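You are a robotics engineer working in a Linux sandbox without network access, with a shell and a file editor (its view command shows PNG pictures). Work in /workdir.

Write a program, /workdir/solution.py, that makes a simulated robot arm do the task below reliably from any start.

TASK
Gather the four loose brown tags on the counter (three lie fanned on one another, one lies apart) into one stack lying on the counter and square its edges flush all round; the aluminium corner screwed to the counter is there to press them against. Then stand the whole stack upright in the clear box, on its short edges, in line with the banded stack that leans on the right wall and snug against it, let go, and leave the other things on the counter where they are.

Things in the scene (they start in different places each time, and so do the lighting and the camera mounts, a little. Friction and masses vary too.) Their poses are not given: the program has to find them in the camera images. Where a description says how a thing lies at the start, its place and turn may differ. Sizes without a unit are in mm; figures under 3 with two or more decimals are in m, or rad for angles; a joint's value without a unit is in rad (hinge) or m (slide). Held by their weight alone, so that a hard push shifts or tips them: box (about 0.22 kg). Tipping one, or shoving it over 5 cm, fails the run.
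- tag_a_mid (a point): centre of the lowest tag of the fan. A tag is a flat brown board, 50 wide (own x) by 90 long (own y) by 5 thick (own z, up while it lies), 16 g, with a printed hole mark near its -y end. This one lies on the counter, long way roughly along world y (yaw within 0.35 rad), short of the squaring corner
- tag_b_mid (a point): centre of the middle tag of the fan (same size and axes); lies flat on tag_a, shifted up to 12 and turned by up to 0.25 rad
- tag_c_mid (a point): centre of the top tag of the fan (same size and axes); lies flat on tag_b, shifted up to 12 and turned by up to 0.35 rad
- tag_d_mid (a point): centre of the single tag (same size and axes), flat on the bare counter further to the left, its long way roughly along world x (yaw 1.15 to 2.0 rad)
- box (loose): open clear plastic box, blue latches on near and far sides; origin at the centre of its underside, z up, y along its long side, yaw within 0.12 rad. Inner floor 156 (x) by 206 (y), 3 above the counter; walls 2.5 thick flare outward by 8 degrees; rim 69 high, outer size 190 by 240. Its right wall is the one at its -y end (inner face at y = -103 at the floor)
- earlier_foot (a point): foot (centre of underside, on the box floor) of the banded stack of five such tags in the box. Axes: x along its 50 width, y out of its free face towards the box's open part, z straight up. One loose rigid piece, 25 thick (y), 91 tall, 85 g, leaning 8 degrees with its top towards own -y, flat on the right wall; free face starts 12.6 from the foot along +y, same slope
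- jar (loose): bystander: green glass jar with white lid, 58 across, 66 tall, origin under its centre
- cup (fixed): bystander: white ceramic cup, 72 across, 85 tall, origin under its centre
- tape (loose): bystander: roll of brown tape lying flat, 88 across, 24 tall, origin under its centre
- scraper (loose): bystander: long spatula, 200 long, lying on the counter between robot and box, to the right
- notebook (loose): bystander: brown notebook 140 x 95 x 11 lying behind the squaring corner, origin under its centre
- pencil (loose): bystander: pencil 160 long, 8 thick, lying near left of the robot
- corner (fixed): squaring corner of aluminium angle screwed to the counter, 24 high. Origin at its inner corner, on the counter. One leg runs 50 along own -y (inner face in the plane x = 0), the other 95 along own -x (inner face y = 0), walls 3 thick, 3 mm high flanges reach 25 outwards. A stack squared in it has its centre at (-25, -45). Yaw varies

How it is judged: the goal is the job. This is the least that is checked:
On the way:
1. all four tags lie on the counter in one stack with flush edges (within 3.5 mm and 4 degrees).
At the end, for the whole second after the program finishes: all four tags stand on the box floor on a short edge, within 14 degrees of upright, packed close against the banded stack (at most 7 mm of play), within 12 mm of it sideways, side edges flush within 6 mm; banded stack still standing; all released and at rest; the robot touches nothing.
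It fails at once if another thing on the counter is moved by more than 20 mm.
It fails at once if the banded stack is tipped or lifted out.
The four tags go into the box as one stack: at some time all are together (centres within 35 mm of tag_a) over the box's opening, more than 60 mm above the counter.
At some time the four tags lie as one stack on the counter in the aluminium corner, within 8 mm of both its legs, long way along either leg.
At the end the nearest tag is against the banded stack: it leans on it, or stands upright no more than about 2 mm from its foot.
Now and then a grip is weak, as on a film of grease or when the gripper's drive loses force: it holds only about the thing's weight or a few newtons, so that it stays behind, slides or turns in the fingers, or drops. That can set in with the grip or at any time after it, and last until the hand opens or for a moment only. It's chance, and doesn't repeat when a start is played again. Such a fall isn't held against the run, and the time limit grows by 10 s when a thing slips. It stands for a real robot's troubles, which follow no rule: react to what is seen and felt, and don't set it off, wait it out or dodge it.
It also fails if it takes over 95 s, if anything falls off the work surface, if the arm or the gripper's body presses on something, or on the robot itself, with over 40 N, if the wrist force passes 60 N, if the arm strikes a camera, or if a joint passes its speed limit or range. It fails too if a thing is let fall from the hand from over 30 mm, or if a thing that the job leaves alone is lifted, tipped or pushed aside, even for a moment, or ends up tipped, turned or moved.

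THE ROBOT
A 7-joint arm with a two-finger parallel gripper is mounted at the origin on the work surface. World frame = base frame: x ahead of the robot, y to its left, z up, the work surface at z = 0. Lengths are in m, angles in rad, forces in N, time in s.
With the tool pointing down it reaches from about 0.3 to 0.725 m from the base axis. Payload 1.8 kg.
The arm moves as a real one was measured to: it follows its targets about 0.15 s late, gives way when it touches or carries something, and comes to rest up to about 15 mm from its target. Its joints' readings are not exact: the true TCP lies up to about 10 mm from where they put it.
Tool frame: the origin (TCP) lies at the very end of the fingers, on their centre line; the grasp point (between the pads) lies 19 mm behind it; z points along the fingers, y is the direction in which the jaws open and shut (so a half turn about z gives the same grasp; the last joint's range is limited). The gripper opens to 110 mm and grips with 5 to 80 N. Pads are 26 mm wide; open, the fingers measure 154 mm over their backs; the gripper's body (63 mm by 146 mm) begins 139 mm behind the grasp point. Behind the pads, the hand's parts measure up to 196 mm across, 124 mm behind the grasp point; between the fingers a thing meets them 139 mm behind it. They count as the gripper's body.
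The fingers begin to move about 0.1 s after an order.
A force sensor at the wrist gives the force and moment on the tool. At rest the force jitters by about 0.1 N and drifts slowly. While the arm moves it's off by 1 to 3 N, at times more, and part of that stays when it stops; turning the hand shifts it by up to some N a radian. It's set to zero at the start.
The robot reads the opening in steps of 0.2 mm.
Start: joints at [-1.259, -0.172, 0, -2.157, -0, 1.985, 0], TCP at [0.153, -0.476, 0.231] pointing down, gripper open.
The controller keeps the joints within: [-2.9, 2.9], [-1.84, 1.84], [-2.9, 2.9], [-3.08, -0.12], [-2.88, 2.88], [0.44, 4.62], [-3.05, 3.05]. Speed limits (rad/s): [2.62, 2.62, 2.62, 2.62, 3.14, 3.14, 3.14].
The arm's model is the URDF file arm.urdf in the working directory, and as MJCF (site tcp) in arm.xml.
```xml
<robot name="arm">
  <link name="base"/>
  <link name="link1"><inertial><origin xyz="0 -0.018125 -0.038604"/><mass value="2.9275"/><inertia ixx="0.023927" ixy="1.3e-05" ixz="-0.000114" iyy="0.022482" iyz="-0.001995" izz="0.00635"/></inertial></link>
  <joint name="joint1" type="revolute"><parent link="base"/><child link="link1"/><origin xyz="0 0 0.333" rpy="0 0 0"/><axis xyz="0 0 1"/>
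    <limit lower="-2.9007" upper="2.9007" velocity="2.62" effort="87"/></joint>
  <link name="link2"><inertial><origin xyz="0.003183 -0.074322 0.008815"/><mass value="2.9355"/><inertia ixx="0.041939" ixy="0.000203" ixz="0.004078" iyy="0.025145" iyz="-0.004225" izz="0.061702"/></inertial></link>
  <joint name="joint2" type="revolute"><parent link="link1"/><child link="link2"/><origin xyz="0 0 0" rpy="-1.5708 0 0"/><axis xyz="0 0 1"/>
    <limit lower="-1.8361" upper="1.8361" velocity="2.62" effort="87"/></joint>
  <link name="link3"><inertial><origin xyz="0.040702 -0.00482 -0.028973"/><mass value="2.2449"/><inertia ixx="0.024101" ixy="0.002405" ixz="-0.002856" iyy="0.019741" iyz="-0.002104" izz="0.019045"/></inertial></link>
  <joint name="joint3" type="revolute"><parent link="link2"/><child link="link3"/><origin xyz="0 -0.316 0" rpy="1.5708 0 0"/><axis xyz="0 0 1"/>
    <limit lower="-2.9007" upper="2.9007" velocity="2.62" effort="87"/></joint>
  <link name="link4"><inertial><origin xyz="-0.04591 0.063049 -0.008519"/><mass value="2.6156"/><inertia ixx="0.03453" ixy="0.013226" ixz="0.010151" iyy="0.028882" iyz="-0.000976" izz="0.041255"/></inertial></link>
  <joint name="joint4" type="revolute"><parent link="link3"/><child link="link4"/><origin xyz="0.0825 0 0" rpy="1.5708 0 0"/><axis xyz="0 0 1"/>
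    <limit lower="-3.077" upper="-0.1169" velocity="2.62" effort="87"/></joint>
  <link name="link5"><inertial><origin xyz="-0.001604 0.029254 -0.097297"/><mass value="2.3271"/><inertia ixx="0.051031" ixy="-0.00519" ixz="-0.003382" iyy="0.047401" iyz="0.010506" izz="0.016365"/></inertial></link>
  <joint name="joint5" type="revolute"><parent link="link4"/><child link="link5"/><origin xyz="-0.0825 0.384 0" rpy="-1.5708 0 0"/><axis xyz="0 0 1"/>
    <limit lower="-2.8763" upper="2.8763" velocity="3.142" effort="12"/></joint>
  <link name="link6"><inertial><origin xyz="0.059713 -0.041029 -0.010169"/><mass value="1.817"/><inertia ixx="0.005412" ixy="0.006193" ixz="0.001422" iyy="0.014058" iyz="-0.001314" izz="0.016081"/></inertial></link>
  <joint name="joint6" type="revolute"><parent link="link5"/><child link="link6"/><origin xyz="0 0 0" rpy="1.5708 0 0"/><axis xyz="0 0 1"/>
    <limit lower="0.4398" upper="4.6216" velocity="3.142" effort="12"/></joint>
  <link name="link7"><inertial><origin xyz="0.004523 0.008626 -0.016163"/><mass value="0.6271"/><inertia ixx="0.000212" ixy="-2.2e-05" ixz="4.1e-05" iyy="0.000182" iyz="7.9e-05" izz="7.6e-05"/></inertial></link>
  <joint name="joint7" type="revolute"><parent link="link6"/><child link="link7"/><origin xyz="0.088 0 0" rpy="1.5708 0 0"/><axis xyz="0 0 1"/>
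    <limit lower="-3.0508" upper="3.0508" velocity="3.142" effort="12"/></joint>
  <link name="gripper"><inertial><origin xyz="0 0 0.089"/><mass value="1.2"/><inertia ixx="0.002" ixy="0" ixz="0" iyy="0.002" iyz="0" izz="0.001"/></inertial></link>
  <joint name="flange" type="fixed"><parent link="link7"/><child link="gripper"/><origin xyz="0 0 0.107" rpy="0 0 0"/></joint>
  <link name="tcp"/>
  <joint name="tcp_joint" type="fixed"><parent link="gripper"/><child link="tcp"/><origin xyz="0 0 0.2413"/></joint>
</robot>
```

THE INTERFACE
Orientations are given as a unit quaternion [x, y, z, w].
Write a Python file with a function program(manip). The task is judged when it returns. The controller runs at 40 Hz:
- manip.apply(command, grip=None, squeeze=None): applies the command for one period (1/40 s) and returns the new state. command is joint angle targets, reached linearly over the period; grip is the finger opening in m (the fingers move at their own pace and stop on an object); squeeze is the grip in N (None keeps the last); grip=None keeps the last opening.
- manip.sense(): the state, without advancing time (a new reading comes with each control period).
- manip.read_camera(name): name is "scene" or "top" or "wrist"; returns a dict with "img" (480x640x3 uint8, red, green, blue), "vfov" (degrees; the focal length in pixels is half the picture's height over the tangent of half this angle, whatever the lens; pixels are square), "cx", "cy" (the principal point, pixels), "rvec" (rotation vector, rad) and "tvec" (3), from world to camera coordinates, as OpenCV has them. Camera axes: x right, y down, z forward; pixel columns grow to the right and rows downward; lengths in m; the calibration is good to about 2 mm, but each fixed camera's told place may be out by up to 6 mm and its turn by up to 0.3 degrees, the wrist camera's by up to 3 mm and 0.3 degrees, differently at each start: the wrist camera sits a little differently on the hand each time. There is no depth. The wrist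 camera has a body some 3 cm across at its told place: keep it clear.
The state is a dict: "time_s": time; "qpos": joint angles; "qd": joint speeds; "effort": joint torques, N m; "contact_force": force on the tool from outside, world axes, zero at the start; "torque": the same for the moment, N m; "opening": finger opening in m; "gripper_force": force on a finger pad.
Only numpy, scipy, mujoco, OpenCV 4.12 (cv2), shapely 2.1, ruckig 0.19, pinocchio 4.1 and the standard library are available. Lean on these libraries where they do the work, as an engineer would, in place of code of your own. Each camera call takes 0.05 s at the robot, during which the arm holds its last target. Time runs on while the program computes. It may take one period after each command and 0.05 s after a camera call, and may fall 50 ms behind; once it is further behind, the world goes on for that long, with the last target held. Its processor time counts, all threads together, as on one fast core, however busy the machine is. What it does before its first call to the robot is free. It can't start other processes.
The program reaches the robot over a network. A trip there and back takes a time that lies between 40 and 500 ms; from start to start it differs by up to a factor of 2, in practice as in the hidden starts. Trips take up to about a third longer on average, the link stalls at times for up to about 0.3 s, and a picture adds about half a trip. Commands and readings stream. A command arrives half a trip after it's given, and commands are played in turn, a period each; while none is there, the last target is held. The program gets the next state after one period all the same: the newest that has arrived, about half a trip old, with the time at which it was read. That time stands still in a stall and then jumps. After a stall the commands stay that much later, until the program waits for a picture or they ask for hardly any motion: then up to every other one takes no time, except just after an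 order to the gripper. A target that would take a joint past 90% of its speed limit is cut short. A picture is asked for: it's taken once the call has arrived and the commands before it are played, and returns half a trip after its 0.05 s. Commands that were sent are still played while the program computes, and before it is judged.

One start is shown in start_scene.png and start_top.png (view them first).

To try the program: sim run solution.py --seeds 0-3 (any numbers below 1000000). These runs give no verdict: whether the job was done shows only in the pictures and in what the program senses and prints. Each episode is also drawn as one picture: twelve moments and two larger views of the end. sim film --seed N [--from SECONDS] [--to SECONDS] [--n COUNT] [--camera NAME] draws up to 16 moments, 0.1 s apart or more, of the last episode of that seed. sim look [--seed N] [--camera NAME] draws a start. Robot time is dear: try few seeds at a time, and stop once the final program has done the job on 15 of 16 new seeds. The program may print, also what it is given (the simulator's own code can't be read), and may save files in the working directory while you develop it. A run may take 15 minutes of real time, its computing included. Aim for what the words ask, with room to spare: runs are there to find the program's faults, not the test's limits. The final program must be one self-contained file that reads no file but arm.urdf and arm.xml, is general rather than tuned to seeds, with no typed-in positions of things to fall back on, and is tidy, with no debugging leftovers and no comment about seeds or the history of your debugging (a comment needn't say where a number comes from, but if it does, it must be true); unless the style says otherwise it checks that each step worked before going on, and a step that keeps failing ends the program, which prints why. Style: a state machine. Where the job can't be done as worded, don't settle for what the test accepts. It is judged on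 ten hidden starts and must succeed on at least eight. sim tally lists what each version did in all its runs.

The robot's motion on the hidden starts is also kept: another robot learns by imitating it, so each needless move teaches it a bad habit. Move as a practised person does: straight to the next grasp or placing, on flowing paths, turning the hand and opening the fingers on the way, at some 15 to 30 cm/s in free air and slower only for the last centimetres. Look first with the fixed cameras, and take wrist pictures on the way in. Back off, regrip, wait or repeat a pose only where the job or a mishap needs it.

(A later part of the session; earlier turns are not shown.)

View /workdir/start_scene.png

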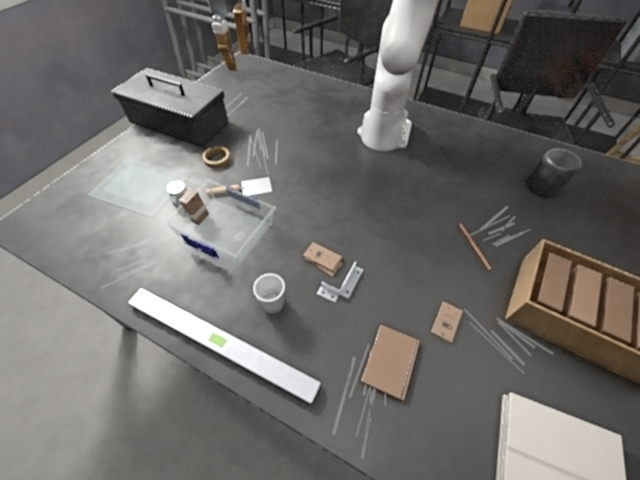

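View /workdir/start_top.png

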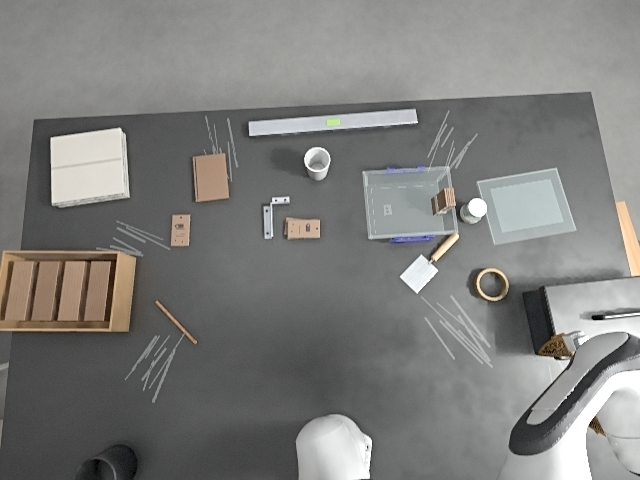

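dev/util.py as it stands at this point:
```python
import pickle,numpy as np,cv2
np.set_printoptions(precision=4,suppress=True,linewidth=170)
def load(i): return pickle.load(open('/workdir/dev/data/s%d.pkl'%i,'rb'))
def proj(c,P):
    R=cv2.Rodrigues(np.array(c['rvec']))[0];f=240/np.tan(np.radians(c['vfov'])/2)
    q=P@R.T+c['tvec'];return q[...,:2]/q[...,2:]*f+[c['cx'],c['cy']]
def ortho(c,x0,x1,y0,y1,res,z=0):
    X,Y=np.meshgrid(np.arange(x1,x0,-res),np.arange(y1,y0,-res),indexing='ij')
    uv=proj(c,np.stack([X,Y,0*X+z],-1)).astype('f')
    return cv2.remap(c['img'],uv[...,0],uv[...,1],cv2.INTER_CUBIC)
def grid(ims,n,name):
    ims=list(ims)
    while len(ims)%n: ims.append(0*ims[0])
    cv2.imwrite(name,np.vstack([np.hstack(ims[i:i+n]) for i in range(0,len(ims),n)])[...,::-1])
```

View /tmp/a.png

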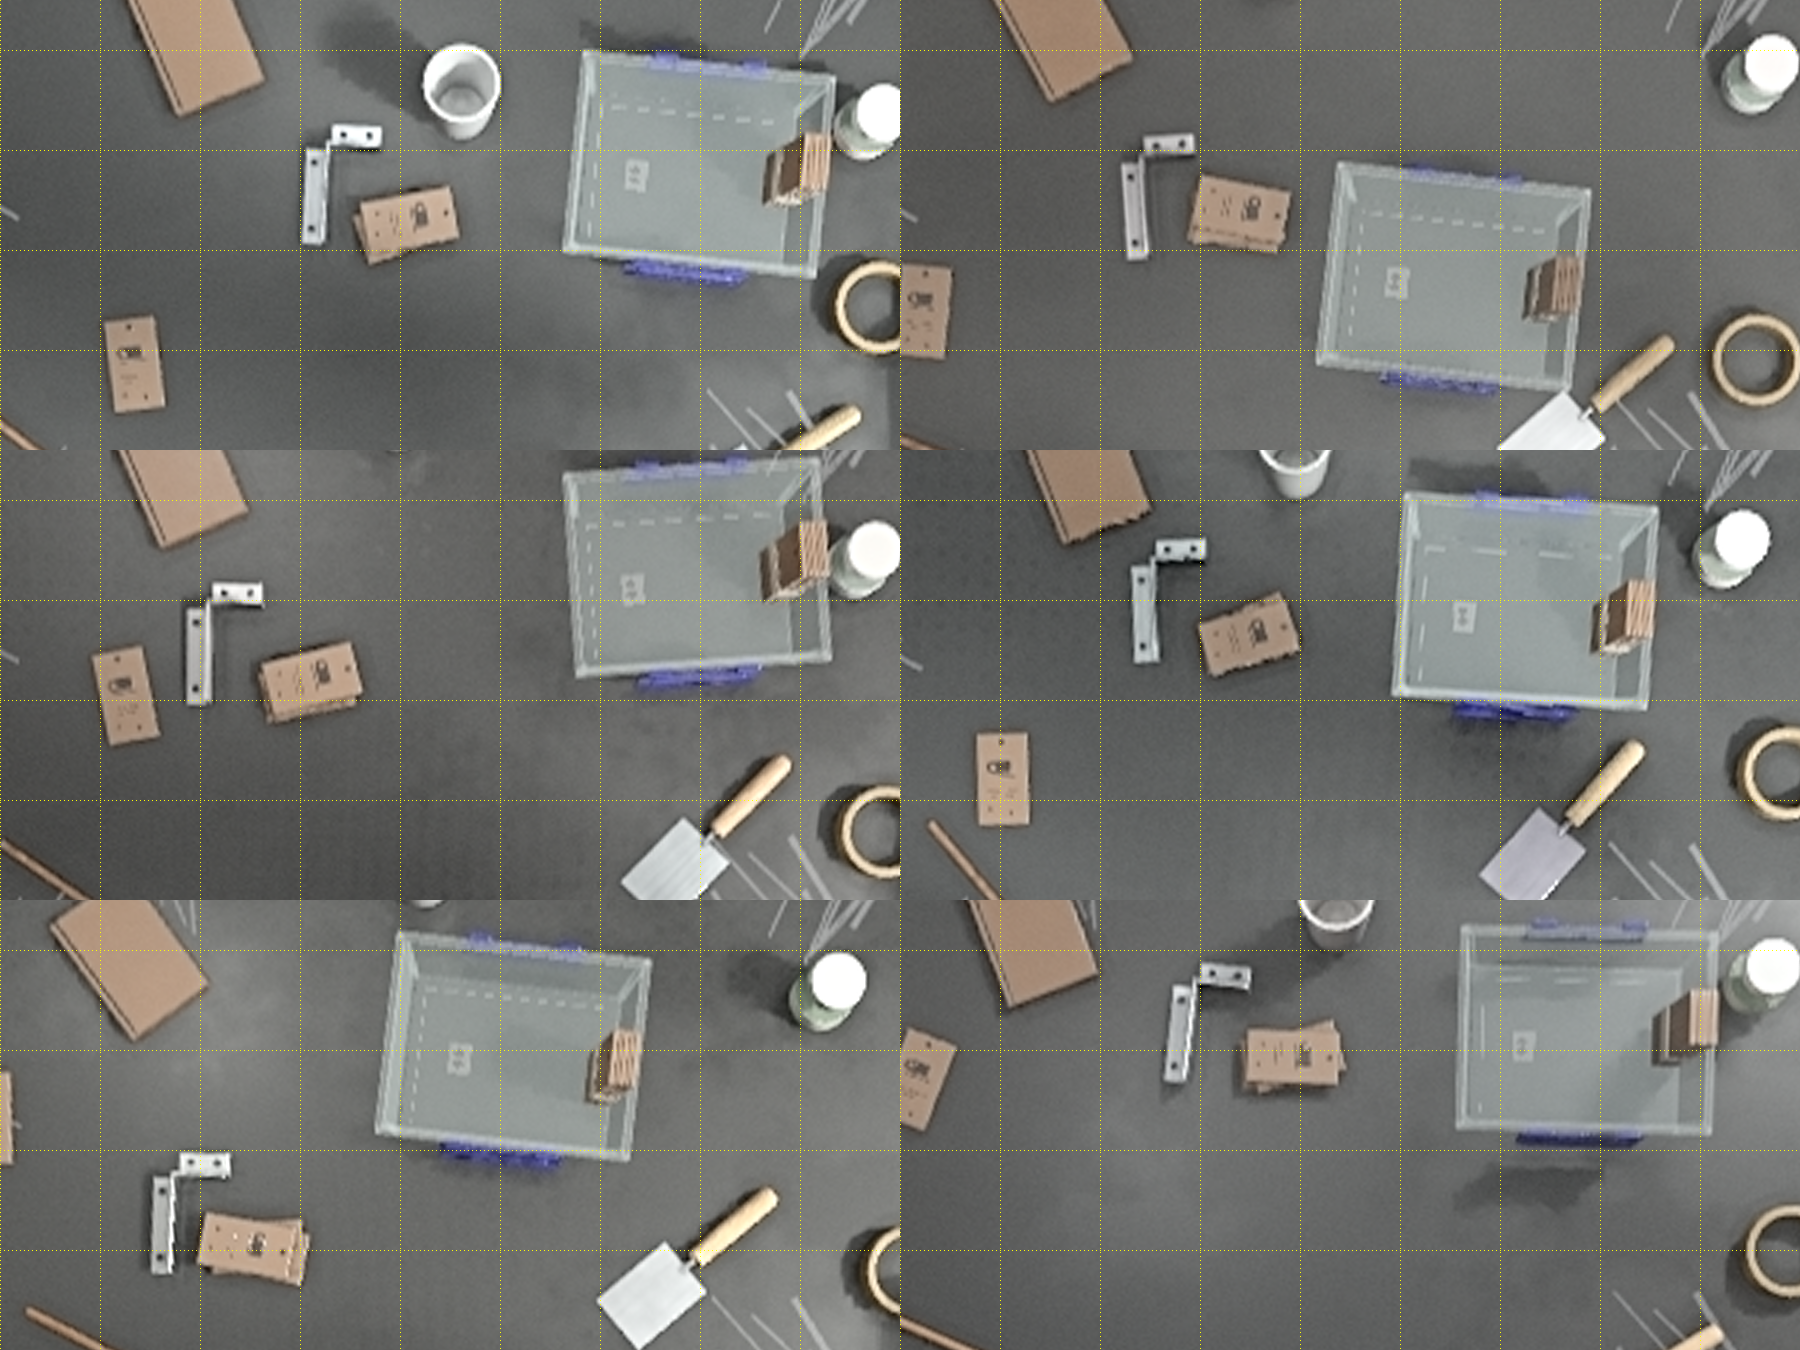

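```bash
cd /workdir; cat > dev/kin.txt <<'E'
import numpy as np, mujoco, cv2, pickle
from scipy.spatial.transform import Rotation as Rot
M=mujoco.MjModel.from_xml_path('/workdir/arm.xml');D=mujoco.MjData(M)
def fk(q):
    D.qpos[:]=q;mujoco.mj_kinematics(M,D);return D.site_xpos[0].copy(),D.site_xmat[0].reshape(3,3).copy()
def jac(q):
    fk(q);mujoco.mj_comPos(M,D);J=np.zeros((6,7));mujoco.mj_jacSite(M,D,J[:3],J[3:],0);return J
def ik(p,R,q,n=4):
    q=q.copy()
    for _ in range(n):
        J=jac(q);p0,R0=fk(q)
        e=np.r_[p-p0,cv2.Rodrigues(R@R0.T)[0].ravel()]
        Ji=J.T@np.linalg.inv(J@J.T+1e-5*np.eye(6))
        z=np.zeros(7);z[2]=-0.05*q[2]
        q+=Ji@e+z-Ji@(J@z)
    return q
def tool(yaw,tilt=0):
    # yaw: heading of the tag frame; camera on own -y side; tilt>0: body towards own -y
    B=np.array([[0,-1,0],[-1,0,0],[0,0,-1.]]).T
    return Rot.from_euler('xz',[tilt,yaw]).as_matrix()@B
E
cat dev/kin.txt > dev/ex1.py; cat >> dev/ex1.py <<'E'
def program(manip):
    log=[];pics=[]
    s=manip.sense();st={'q':s['qpos'].copy()};st['p'],st['R']=fk(st['q'])
    def step(g=None):
        s=manip.apply(st['q'],grip=g);log.append((st['q'].copy(),s));return s
    def move(p,R,T,g=None,stop=None):
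        p0,R0=st['p'],st['R'];w=Rot.from_matrix(R@R0.T).as_rotvec();n=int(T*40)
        for i in range(1,n+1):
            u=i/n
            if stop is None:u=u**3*(10-15*u+6*u*u)
            st['p']=p0+u*(np.array(p)-p0);st['R']=Rot.from_rotvec(w*u).as_matrix()@R0
            st['q']=ik(st['p'],st['R'],st['q']);s=step(g)
            if stop and stop(s):break
    def wait(T):
        for _ in range(int(T*40)):s=step()
        print(np.round(st['p'],4),np.round((fk(s['qpos'])[0]-st['p'])*1000,1),np.round(s['contact_force'],1))
        return s
    def pic(n='wrist'):
        c=manip.read_camera(n);c['s']=manip.sense();c['k']=len(log);pics.append(c)
    move([.53,-.22,.16],tool(0,-.6),3,.06);wait(.6);pic()
    move([.50,.10,.10],tool(0),2.2,.11);wait(.6);pic()
    move([.52,.15,.06],tool(0),1);wait(.6);pic()
    move([.55,.30,.08],tool(1.57),2,.08);wait(.6);pic()
    move([.42,.20,.03],tool(0),2,.03);s=wait(.6);pic()
    for d in ([.01,0,0],[-.01,0,0],[0,.01,0],[0,-.01,0],[0,0,.01],[0,0,-.01]):
        move(st['p']+d,st['R'],.6);s=wait(.4)
    f0=s['contact_force'][2]
    move(st['p']+[0,0,-.07],st['R'],3.5,stop=lambda s:s['contact_force'][2]-f0>12);wait(.5);pic()
    move(st['p']+[0.04,0,0],st['R'],1.5);wait(.5)
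    move(st['p']+[0,0,.04],st['R'],2,stop=lambda s:False);wait(.5)
    move([.50,.08,.06],tool(0,.7),2,.08);wait(.6);pic()
    pickle.dump((log,pics),open('dev/data/ex1.pkl','wb'))
E
cd dev; python - <<'E'
from util import *
a=ortho(load(0)['top'],.3,.75,-.45,.45,.001).copy()
for k in range(0,900,100): a[::4,k]=(255,255,0)
for k in range(50,450,100): a[k,::4]=(255,255,0)
grid([a],1,'/tmp/a.png')
exec(open('kin.txt').read())
print(tool(0),tool(0,.7),tool(1.57))
E
```

View /tmp/a.png

```text
[[ 0. -1.  0.]
 [-1.  0.  0.]
 [ 0.  0. -1.]] [[ 0.     -1.      0.    ]
 [-0.7648  0.      0.6442]
 [-0.6442  0.     -0.7648]] [[ 1.     -0.0008  0.    ]
 [-0.0008 -1.      0.    ]
 [ 0.      0.     -1.    ]]
```

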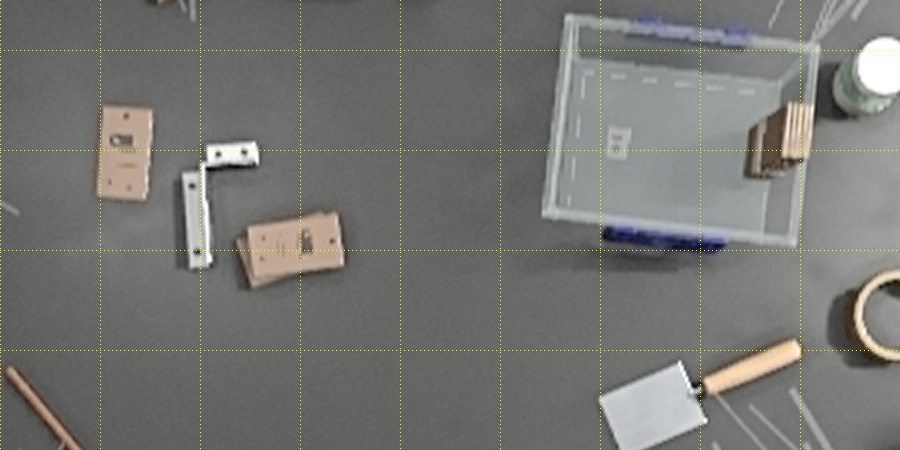

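```bash
cd /workdir; sed -i 's/move(\[.53,-.22,.16\]/move([.595,-.27,.14]/; s/move(\[.50,.10,.10\]/move([.52,.18,.10]/; s/move(\[.52,.15,.06\]/move([.52,.18,.05]/; s/move(\[.55,.30,.08\]/move([.597,.325,.06]/; s/move(\[.42,.20,.03\]/move([.41,.20,.035]/;s/move(\[.50,.08,.06\]/move([.50,.13,.05]/; s/st\[.p.\]+\[0.04,0,0\]/st["p"]+[0,-0.04,0]/' dev/ex1.py; sim run dev/ex1.py --seeds 0; cd dev; python - <<'E'
from util import *
log,pics=pickle.load(open('data/ex1.pkl','rb'))
grid([p['img'] for p in pics],3,'/tmp/a.png')
import importlib.util as u;print(u.find_spec('matplotlib'))
E
```

View /tmp/a.png

```text
seed 0: ran (31.68 s)
  peaks (forces smoothed over 0.04 s; joint_speed as a share of its limit): {'wrist_N': 26.48, 'joint_speed': 0.47}
  printed:
    [ 0.595 -0.27   0.14 ] [ 0.6  4.7 -5.1] [ 0.1 -0.3 -0.9]
    [0.52 0.18 0.1 ] [-2.2 -5.2 -1.5] [ 0.1 -0.2 -0.3]
    [0.52 0.18 0.05] [-3.5 -5.1 -1.5] [0.5 0.1 0. ]
    [0.597 0.325 0.06 ] [ 1.9  1.  -1.7] [-1.7 -0.6 -0.1]
    [0.41  0.2   0.035] [-2.5 -2.4 -3.3] [-0.  -0.  -0.2]
    [0.42  0.2   0.035] [-6.1 -3.7 -1.1] [ 0.2 -0.  -0.3]
    [0.41  0.2   0.035] [-1.6 -2.3 -3.7] [ 0.6 -0.2 -0. ]
    [0.41  0.21  0.035] [-4.5 -5.2 -3.6] [ 0.5  0.1 -0.3]
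    [0.41  0.2   0.035] [-1.9 -0.5 -3.6] [ 0.  -0.1 -0.7]
    [0.41  0.2   0.045] [ 3.   1.9 -4.3] [ 0.2  0.1 -0.4]
    [0.41  0.2   0.035] [-4.  -1.5  0.1] [0.5 0.4 0.3]
    [ 0.41    0.2    -0.0155] [-5.1 -2.2 15.6] [-3.8 -1.4 18.1]
    [ 0.41    0.16   -0.0155] [ 1.  22.8 15.4] [-5.3 14.2 18.9]
    [0.41   0.16   0.0245] [ 4.3  5.5 -5.7] [0.4 0.2 0. ]
    [0.5  0.13 0.05] [-2.5 -7.3 -7. ] [ 0.4 -0.2  0.9]
seed 0 drawn, picture: /workdir/pics/film_23_0.png
1 run
None
```

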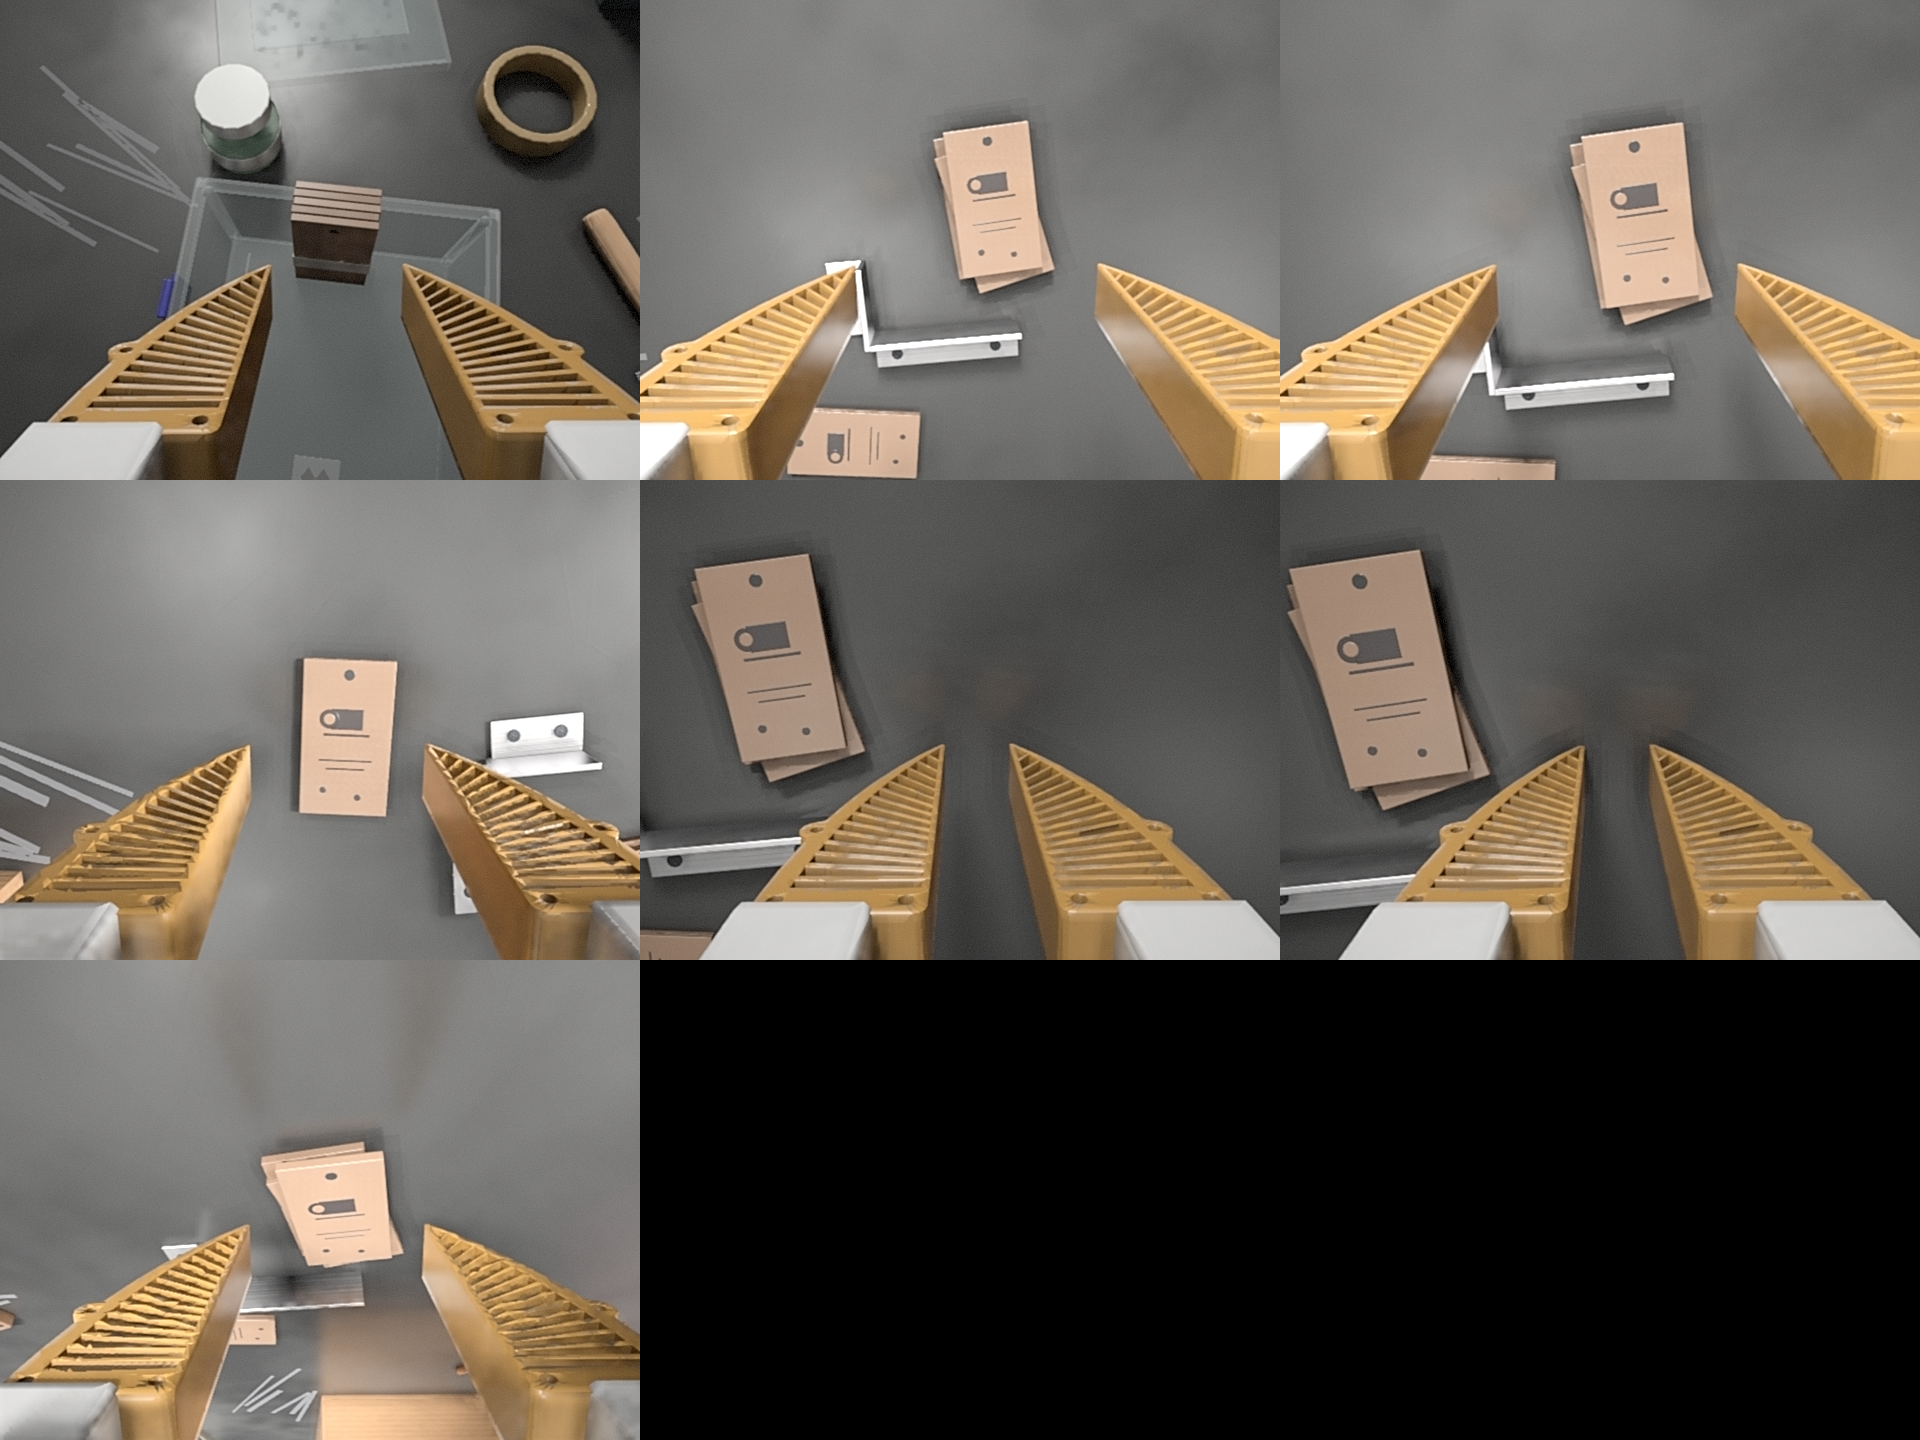

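```bash
cd /workdir/dev; cat >> util.py <<'E'
def plot(rows,name,W=1700,H=170):
    cols=[(200,0,0),(0,150,0),(0,0,220),(0,0,0),(200,120,0),(150,0,150),(0,160,160)]
    out=[]
    for lab,t,Y in rows:
        Y=np.array(Y,float).reshape(len(t),-1);t=np.array(t);a=np.full((H,W,3),255,np.uint8)
        lo,hi=Y.min(),Y.max()+1e-9;X=lambda t_:(50+(t_-t[0])/(t[-1]-t[0])*(W-60));Z=lambda y:H-8-(y-lo)/(hi-lo)*(H-16)
        for k in range(int(t[0])+1,int(t[-1])+1):
            cv2.line(a,(int(X(k)),0),(int(X(k)),H),(225,)*3);cv2.putText(a,str(k),(int(X(k)),H-2),0,.35,(90,)*3)
        stp=10**np.floor(np.log10((hi-lo)/2));stp*=1 if (hi-lo)/stp<8 else 2
        for y in np.arange(np.ceil(lo/stp)*stp,hi,stp):
            cv2.line(a,(50,int(Z(y))),(W,int(Z(y))),(225,)*3);cv2.putText(a,'%.4g'%round(y,6),(2,int(Z(y))+3),0,.35,(0,0,0))
        for j in range(Y.shape[1]): cv2.polylines(a,[(np.c_[X(t),Z(Y[:,j])]*16).astype(np.int32)],False,cols[j%7],1,cv2.LINE_AA,4)
        cv2.putText(a,lab,(60,14),0,.5,(0,0,0));a[-1]=0;out.append(a)
    cv2.imwrite(name,np.vstack(out)[...,::-1])
E
python - <<'E'
from util import *
exec(open('kin.txt').read())
log,pics=pickle.load(open('data/ex1.pkl','rb'))
t=np.array([s['time_s'] for _,s in log]);qc=np.array([q for q,_ in log]);q=np.array([s['qpos'] for _,s in log]);qd=np.array([s['qd'] for _,s in log])
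eff=np.array([s['effort'] for _,s in log]);F=np.array([s['contact_force'] for _,s in log])
print(np.unique(np.round(np.diff(t),3),return_counts=True))
def grav(q):
    D.qpos[:]=q;D.qvel[:]=0;mujoco.mj_forward(M,D);return D.qfrc_bias.copy()
g=np.array([grav(x) for x in q])
pc=np.array([fk(x)[0] for x in qc]);p=np.array([fk(x)[0] for x in q])
plot([('p cmd',t,pc),('err mm',t,(p-pc).clip(-.03,.03)*1e3),('F',t,F),('qerr 1-4',t,(qc-q)[:,:4].clip(-.04,.04)),('qerr 5-7',t,(qc-q)[:,4:].clip(-.08,.08)),('eff-g',t,(eff-g)[:,:4]),('eff-g',t,(eff-g)[:,4:]),('open',t,[s['opening'] for _,s in log])],'/tmp/a.png')
for c in pics:
    k=c['k']-1;print(qc[k]-q[k],eff[k]-g[k],Rot.from_matrix(fk(q[k])[1]@fk(qc[k])[1].T).as_rotvec())
E
```

View /tmp/a.png

```text
(array([0.   , 0.008, 0.017, 0.025, 0.033, 0.042, 0.058, 0.067, 0.083, 0.108, 0.142, 0.15 , 0.158, 0.2  , 0.217, 0.25 , 0.258]), array([ 40,   9, 174, 756, 174,   4,   1,   1,   2,   1,   1,   3,   2,   1,   1,   1,   1]))
[ 0.0174  0.0099 -0.0101  0.0213 -0.0148 -0.0346  0.0277] [ 0.8691 -0.4327 -0.4245  1.7321 -0.6886 -0.8709  0.4877] [ 0.0256 -0.0037  0.0247]
[ 0.0147 -0.0126 -0.0142 -0.0187  0.0201  0.0313  0.0084] [ 0.6704 -1.3762 -0.5868 -0.1239  1.0719  1.0216  0.3202] [-0.0209  0.0195  0.0207]
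[ 0.0151 -0.0068 -0.0139 -0.0108  0.0204  0.0267  0.0072] [ 0.6925 -1.1489 -0.5353  0.3855  1.0735  1.0403  0.3198] [-0.0179  0.0178  0.0206]
[ 0.012   0.0115 -0.0141  0.0296  0.0099 -0.04   -0.0207] [ 0.6186 -0.2901 -0.5238  1.6068  0.2611 -0.9924 -0.4993] [ 0.0101 -0.0197 -0.0144]
[-0.0201 -0.0188  0.0212 -0.0206  0.0037  0.0297  0.0215] [-0.9995 -1.9749  0.8484 -0.1295  0.4302  1.0542  0.5023] [-0.0142  0.0241  0.0235]
[-0.0091  0.0429  0.0072 -0.0054  0.0038  0.0678  0.004 ] [-0.8535  6.2704 -0.1434 -3.5372  0.3     1.0578  0.1173] [-0.0107  0.0164  0.0092]
[-0.0247  0.0084  0.016   0.0156  0.0223 -0.0354 -0.0243] [-0.9814 -0.3302  0.9553  1.4498  1.18   -1.2278 -0.4686] [-0.0402  0.0045 -0.0075]
```

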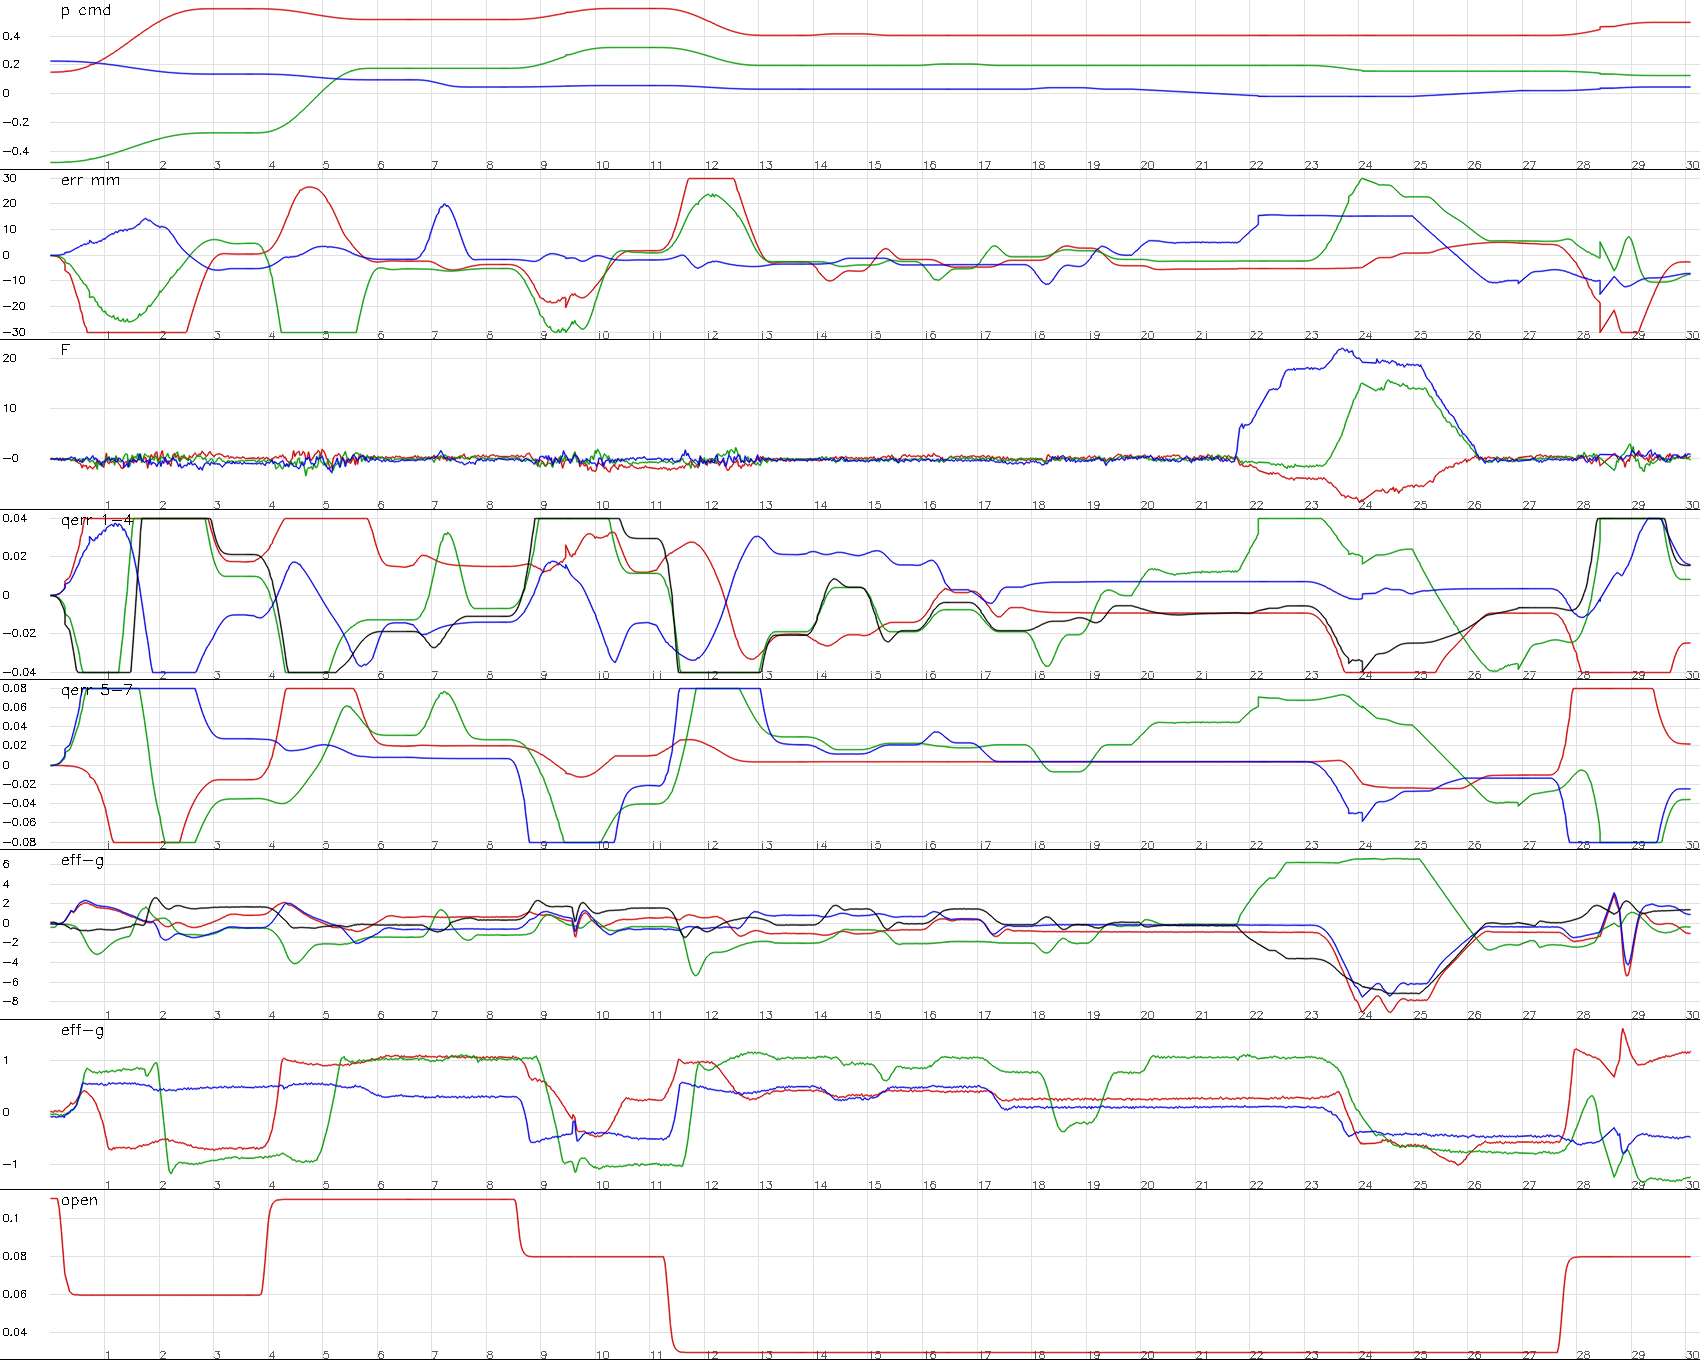

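```bash
cd /workdir/dev; cat > fit1.py <<'E'
from util import *
exec(open('kin.txt').read())
log,pics=pickle.load(open('data/ex1.pkl','rb'))
t=np.array([s['time_s'] for _,s in log]);qc=np.array([q for q,_ in log]);q=np.array([s['qpos'] for _,s in log]);qd=np.array([s['qd'] for _,s in log])
eff=np.array([s['effort'] for _,s in log]);F=np.array([np.r_[s['contact_force'],s['torque']] for _,s in log])
def grav(q,v):
    D.qpos[:]=q;D.qvel[:]=v;mujoco.mj_forward(M,D);return D.qfrc_bias.copy()
g=np.array([grav(x,v) for x,v in zip(q,qd)]);Js=np.array([jac(x) for x in q])
def rows(k,dl):
    e=np.array([np.interp(k-dl,np.arange(len(t)),qc[:,j]) for j in range(7)])-q[k];J=Js[k]
    A=[np.diag(e),np.diag(-qd[k])]
    for v in (e,-qd[k]):
        A+=[(J[:3].T@J[:3]@v)[:,None],(J[3:].T@J[3:]@v)[:,None]]
    A+=[np.eye(7),J[2][:,None]]
    return np.hstack(A)
ks=[k for k in range(20,len(t)) if t[k]<9 or 13<t[k]<21.5 or 22.6<t[k]<23.2]
for dl in (1,2,2.5,3,3.5,4,5):
    A=np.vstack([rows(k,dl) for k in ks]);b=np.concatenate([eff[k]-g[k] for k in ks])
    x=np.linalg.lstsq(A,b,rcond=None)[0];print(dl,(A@x-b).reshape(-1,7).std(0),x)
ks=[k for k in range(20,len(t)) if np.abs(qc[k]-qc[k-12]).max()<1e-3]
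A=np.vstack([rows(k,3) for k in ks]);b=np.concatenate([eff[k]-g[k] for k in ks]);A[:,7:14]=0;A[:,16:18]=0
x=np.linalg.lstsq(A,b,rcond=None)[0];print('rest',(A@x-b).reshape(-1,7).std(0),x)
E
python fit1.py
```

```text
1 [0.4019 0.71   0.3321 0.7521 0.2638 0.294  0.2088] [ 42.1835  63.7323  39.0511   0.702   24.6334  25.7086   9.9433  10.7262  13.5598   4.2994  -1.0816   5.4003   6.7076   2.3311 179.3924  -9.2423  27.0907  -2.9792
  -0.2984   1.1944  -0.2692  -1.3933   0.3716  -0.1818   0.3513   3.4086]
2 [0.4162 0.6272 0.3427 0.733  0.2472 0.2861 0.216 ] [ 43.4434  71.1506  43.0216   2.881   29.0847  28.6497  12.4039  10.2547  14.3331   4.4256  -0.0873   5.8099   6.7646   2.6242 194.9929 -11.6109  24.9015  -3.1613
  -0.3285   1.0196  -0.3315  -1.1938   0.3829  -0.172    0.3644   2.9517]
2.5 [0.4279 0.5889 0.3524 0.7221 0.2396 0.2865 0.219 ] [ 43.6914  74.7981  44.7939   4.4059  31.1938  30.0345  13.7204   9.8997  14.5827   4.3116   0.4754   5.8992   6.6924   2.7441 200.5851 -12.7887  23.2346  -3.203
  -0.3444   0.9348  -0.3615  -1.09     0.3901  -0.1648   0.37     2.7353]
3 [0.4443 0.5524 0.3661 0.7097 0.2327 0.2894 0.2219] [ 43.6713  78.4412  46.4787   6.2738  33.2964  31.4198  15.1772   9.4837  14.7685   4.0973   1.0915   5.9324   6.571    2.8606 204.9864 -14.0274  21.304   -3.2228
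  -0.3614   0.8463  -0.3922  -0.9781   0.3989  -0.1552   0.375    2.5155]
3.5 [0.4609 0.5216 0.381  0.6972 0.2279 0.2936 0.224 ] [ 43.4671  81.8165  47.8509   8.358   35.0609  32.6175  16.5593   9.01    14.796    3.7554   1.6908   5.8415   6.3663   2.9275 207.6134 -15.1047  19.0701  -3.1812
  -0.3769   0.7737  -0.4188  -0.8773   0.4078  -0.146    0.3781   2.3321]
4 [0.4812 0.4956 0.3991 0.6838 0.2249 0.2994 0.2258] [ 43.0215  85.0345  49.0598  10.7257  36.6721  33.7533  18.0157   8.4925  14.727    3.3162   2.3011   5.6764   6.1102   2.9745 208.9574 -16.163   16.662   -3.1059
  -0.3924   0.7046  -0.4445  -0.7757   0.4177  -0.1356   0.38     2.1601]
5 [0.5201 0.4664 0.4361 0.6591 0.2271 0.3117 0.2276] [ 41.8284  90.3246  50.5915  15.6621  38.7496  35.439   20.5336   7.3838  14.1006   2.1761   3.3254   5.0341   5.4091   2.9009 208.1606 -17.7442  11.5031  -2.7965
  -0.4169   0.6184  -0.4829  -0.6169   0.4368  -0.1184   0.3787   1.9315]
rest [0.6243 0.2053 0.7318 0.7534 0.2968 0.2167 0.1614] [ 60.1303  85.049   32.7807  43.4987  21.4069  18.6571  29.1159   0.      -0.       0.       0.      -0.      -0.      -0.     415.6056 -12.3328   0.       0.
  -0.3793   1.1645  -0.4673  -1.1505   0.3118  -0.1144   0.1162   2.0881]
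```

```bash
cd /workdir/dev; cat > fit2.py <<'E'
exec(open('fit1.py').read().split('def rows')[0])
Rs=np.array([fk(x)[1] for x in q])
def sk(v): return np.array([[0,-v[2],v[1]],[v[2],0,-v[0]],[-v[1],v[0],0]])
def rows(k,dl,off):
    e=np.array([np.interp(k-dl,np.arange(len(t)),qc[:,j]) for j in range(7)])-q[k];J=Js[k].copy()
    J[:3]+=sk(Rs[k][:,2]*off)@J[3:]
    A=[np.diag(e),np.diag(-qd[k])]
    for v in (e,-qd[k]):
        A+=[(J[:3].T@J[:3]@v)[:,None],(J[3:].T@J[3:]@v)[:,None]]
    A+=[np.eye(7),J[2][:,None]]
    return np.hstack(A)
ks=[k for k in range(20,len(t)) if np.abs(qc[k]-qc[k-14]).max()<1e-3]
for off in (0,.1,.15,.2,.2413,.3):
    A=np.vstack([rows(k,3,off) for k in ks]);b=np.concatenate([eff[k]-g[k] for k in ks]);A[:,7:14]=0;A[:,16:18]=0
    x=np.linalg.lstsq(A,b,rcond=None)[0];print('rest',off,(A@x-b).reshape(-1,7).std(0),x[:7],x[14:16],x[18:])
ks=[k for k in range(40,len(t)) if t[k]<9 or 13<t[k]<21.5 or 22.6<t[k]<23.2]
for dl in (1,2,2.5,3,3.5,4,5):
    A=np.vstack([rows(k,dl,.2413) for k in ks]);b=np.concatenate([eff[k]-g[k] for k in ks])
    x=np.linalg.lstsq(A,b,rcond=None)[0];print(dl,(A@x-b).reshape(-1,7).std(0),x)
E
python fit2.py
```

```text
rest 0 [0.6301 0.2045 0.7351 0.7581 0.2924 0.2136 0.1614] [61.2324 85.687  33.7547 44.1522 22.2321 18.8208 29.3592] [412.7868 -12.3593] [-0.3903  1.1739 -0.4761 -1.1484  0.3122 -0.1169  0.1152  2.1007]
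rest 0.1 [0.455  0.1653 0.5083 0.4892 0.1741 0.1778 0.0976] [53.0235 66.5553 38.0885 33.3429 28.2638 22.9609 21.7794] [543.4968  -1.5744] [-0.2606  0.7598 -0.3122 -0.794   0.195  -0.0924  0.0428  1.3811]
rest 0.15 [0.3315 0.1382 0.3617 0.328  0.1137 0.1376 0.0628] [48.0936 54.3157 40.8953 28.6727 31.5118 24.5664 17.5908] [617.8449   4.3853] [-0.1793  0.4677 -0.211  -0.5252  0.1253 -0.0691  0.0028  0.8491]
rest 0.2 [0.1821 0.0815 0.1942 0.1557 0.0554 0.0752 0.03  ] [42.9347 40.8366 44.0667 25.3679 34.5578 25.38   13.4706] [691.9513  10.2477] [-0.0895  0.1962 -0.1016 -0.2489  0.0521 -0.0486 -0.0366  0.3471]
rest 0.2413 [0.079  0.0627 0.0594 0.0433 0.0222 0.0219 0.0148] [38.9781 29.7772 46.8607 24.372  36.7285 25.124  10.434 ] [745.2427  14.5683] [-0.013   0.088  -0.0116 -0.0907 -0.0073 -0.0488 -0.0656  0.1473]
rest 0.3 [0.2572 0.2515 0.2136 0.1969 0.0756 0.1377 0.0295] [35.1687 17.2502 50.809  26.9355 39.2344 22.9091  7.3802] [788.8154  18.9133] [ 0.0868  0.3483  0.0958 -0.16   -0.0819 -0.1142 -0.0948  0.6485]
1 [0.4911 0.6466 0.3736 0.5997 0.3112 0.3578 0.1489] [ 30.4708  49.7052  48.0674   6.4709  22.9789  25.0906   3.8525   8.946   12.2745  10.1979   0.7054   5.2696   5.94     1.2076 277.1958   2.4561  41.0754  -1.8867
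  -0.1204   0.4364  -0.1885  -0.595    0.2041  -0.0385   0.2315   1.8578]
2 [0.4988 0.5528 0.3938 0.554  0.2727 0.3202 0.1437] [ 31.0129  54.2692  53.5173   9.3981  27.0317  26.6212   4.8366   8.6992  12.9668  10.6626   1.6294   5.6974   5.9337   1.3645 312.8278   3.1948  39.3925  -1.8612
  -0.0999   0.4862  -0.2042  -0.5665   0.1853  -0.0612   0.2078   1.7692]
2.5 [0.5044 0.5107 0.4077 0.5325 0.2526 0.3031 0.1409] [ 31.0488  56.5711  55.9525  11.1302  28.9262  27.3072   5.4967   8.4943  13.2148  10.6303   2.0938   5.7982   5.8636   1.4567 327.2462   3.4649  37.4755  -1.862
  -0.0915   0.5307  -0.2115  -0.5653   0.1781  -0.0738   0.1954   1.7713]
3 [0.5123 0.4719 0.4253 0.5112 0.2315 0.2869 0.1379] [ 30.9285  58.8521  58.2357  13.0556  30.7907  27.9729   6.3413   8.2508  13.4074  10.4402   2.5652   5.8433   5.7665   1.5685 340.1006   3.6518  35.0643  -1.8741
  -0.0841   0.5881  -0.2187  -0.5717   0.1724  -0.0873   0.1822   1.8024]
3.5 [0.5204 0.4418 0.4428 0.4935 0.2125 0.2735 0.1351] [ 30.7041  61.0906  60.0702  15.0197  32.3572  28.5802   7.2714   7.9565  13.487   10.0394   2.9757   5.7723   5.6172   1.6707 348.8494   3.6979  31.9041  -1.8957
  -0.0796   0.6594  -0.2258  -0.5895   0.1698  -0.1013   0.1701   1.874 ]
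4 [0.5306 0.4197 0.4625 0.4779 0.1947 0.262  0.1323] [ 30.3418  63.2426  61.6253  17.0522  33.7884  29.1798   8.3778   7.6283  13.4841   9.4725   3.3488   5.6333   5.4424   1.7788 355.1704   3.6064  28.3431  -1.9278
  -0.0772   0.7443  -0.2334  -0.6169   0.1697  -0.1161   0.1581   1.981 ]
5 [0.5515 0.4088 0.4981 0.4608 0.1709 0.2475 0.1286] [ 29.454   67.0185  63.4094  20.7028  35.7563  30.2666  10.6256   6.8787  13.088    7.8861   3.8008   5.0796   4.9754   1.9055 357.9326   3.0021  20.1072  -1.9983
  -0.0813   0.9473  -0.2487  -0.7039   0.1782  -0.1471   0.14     2.3007]
```

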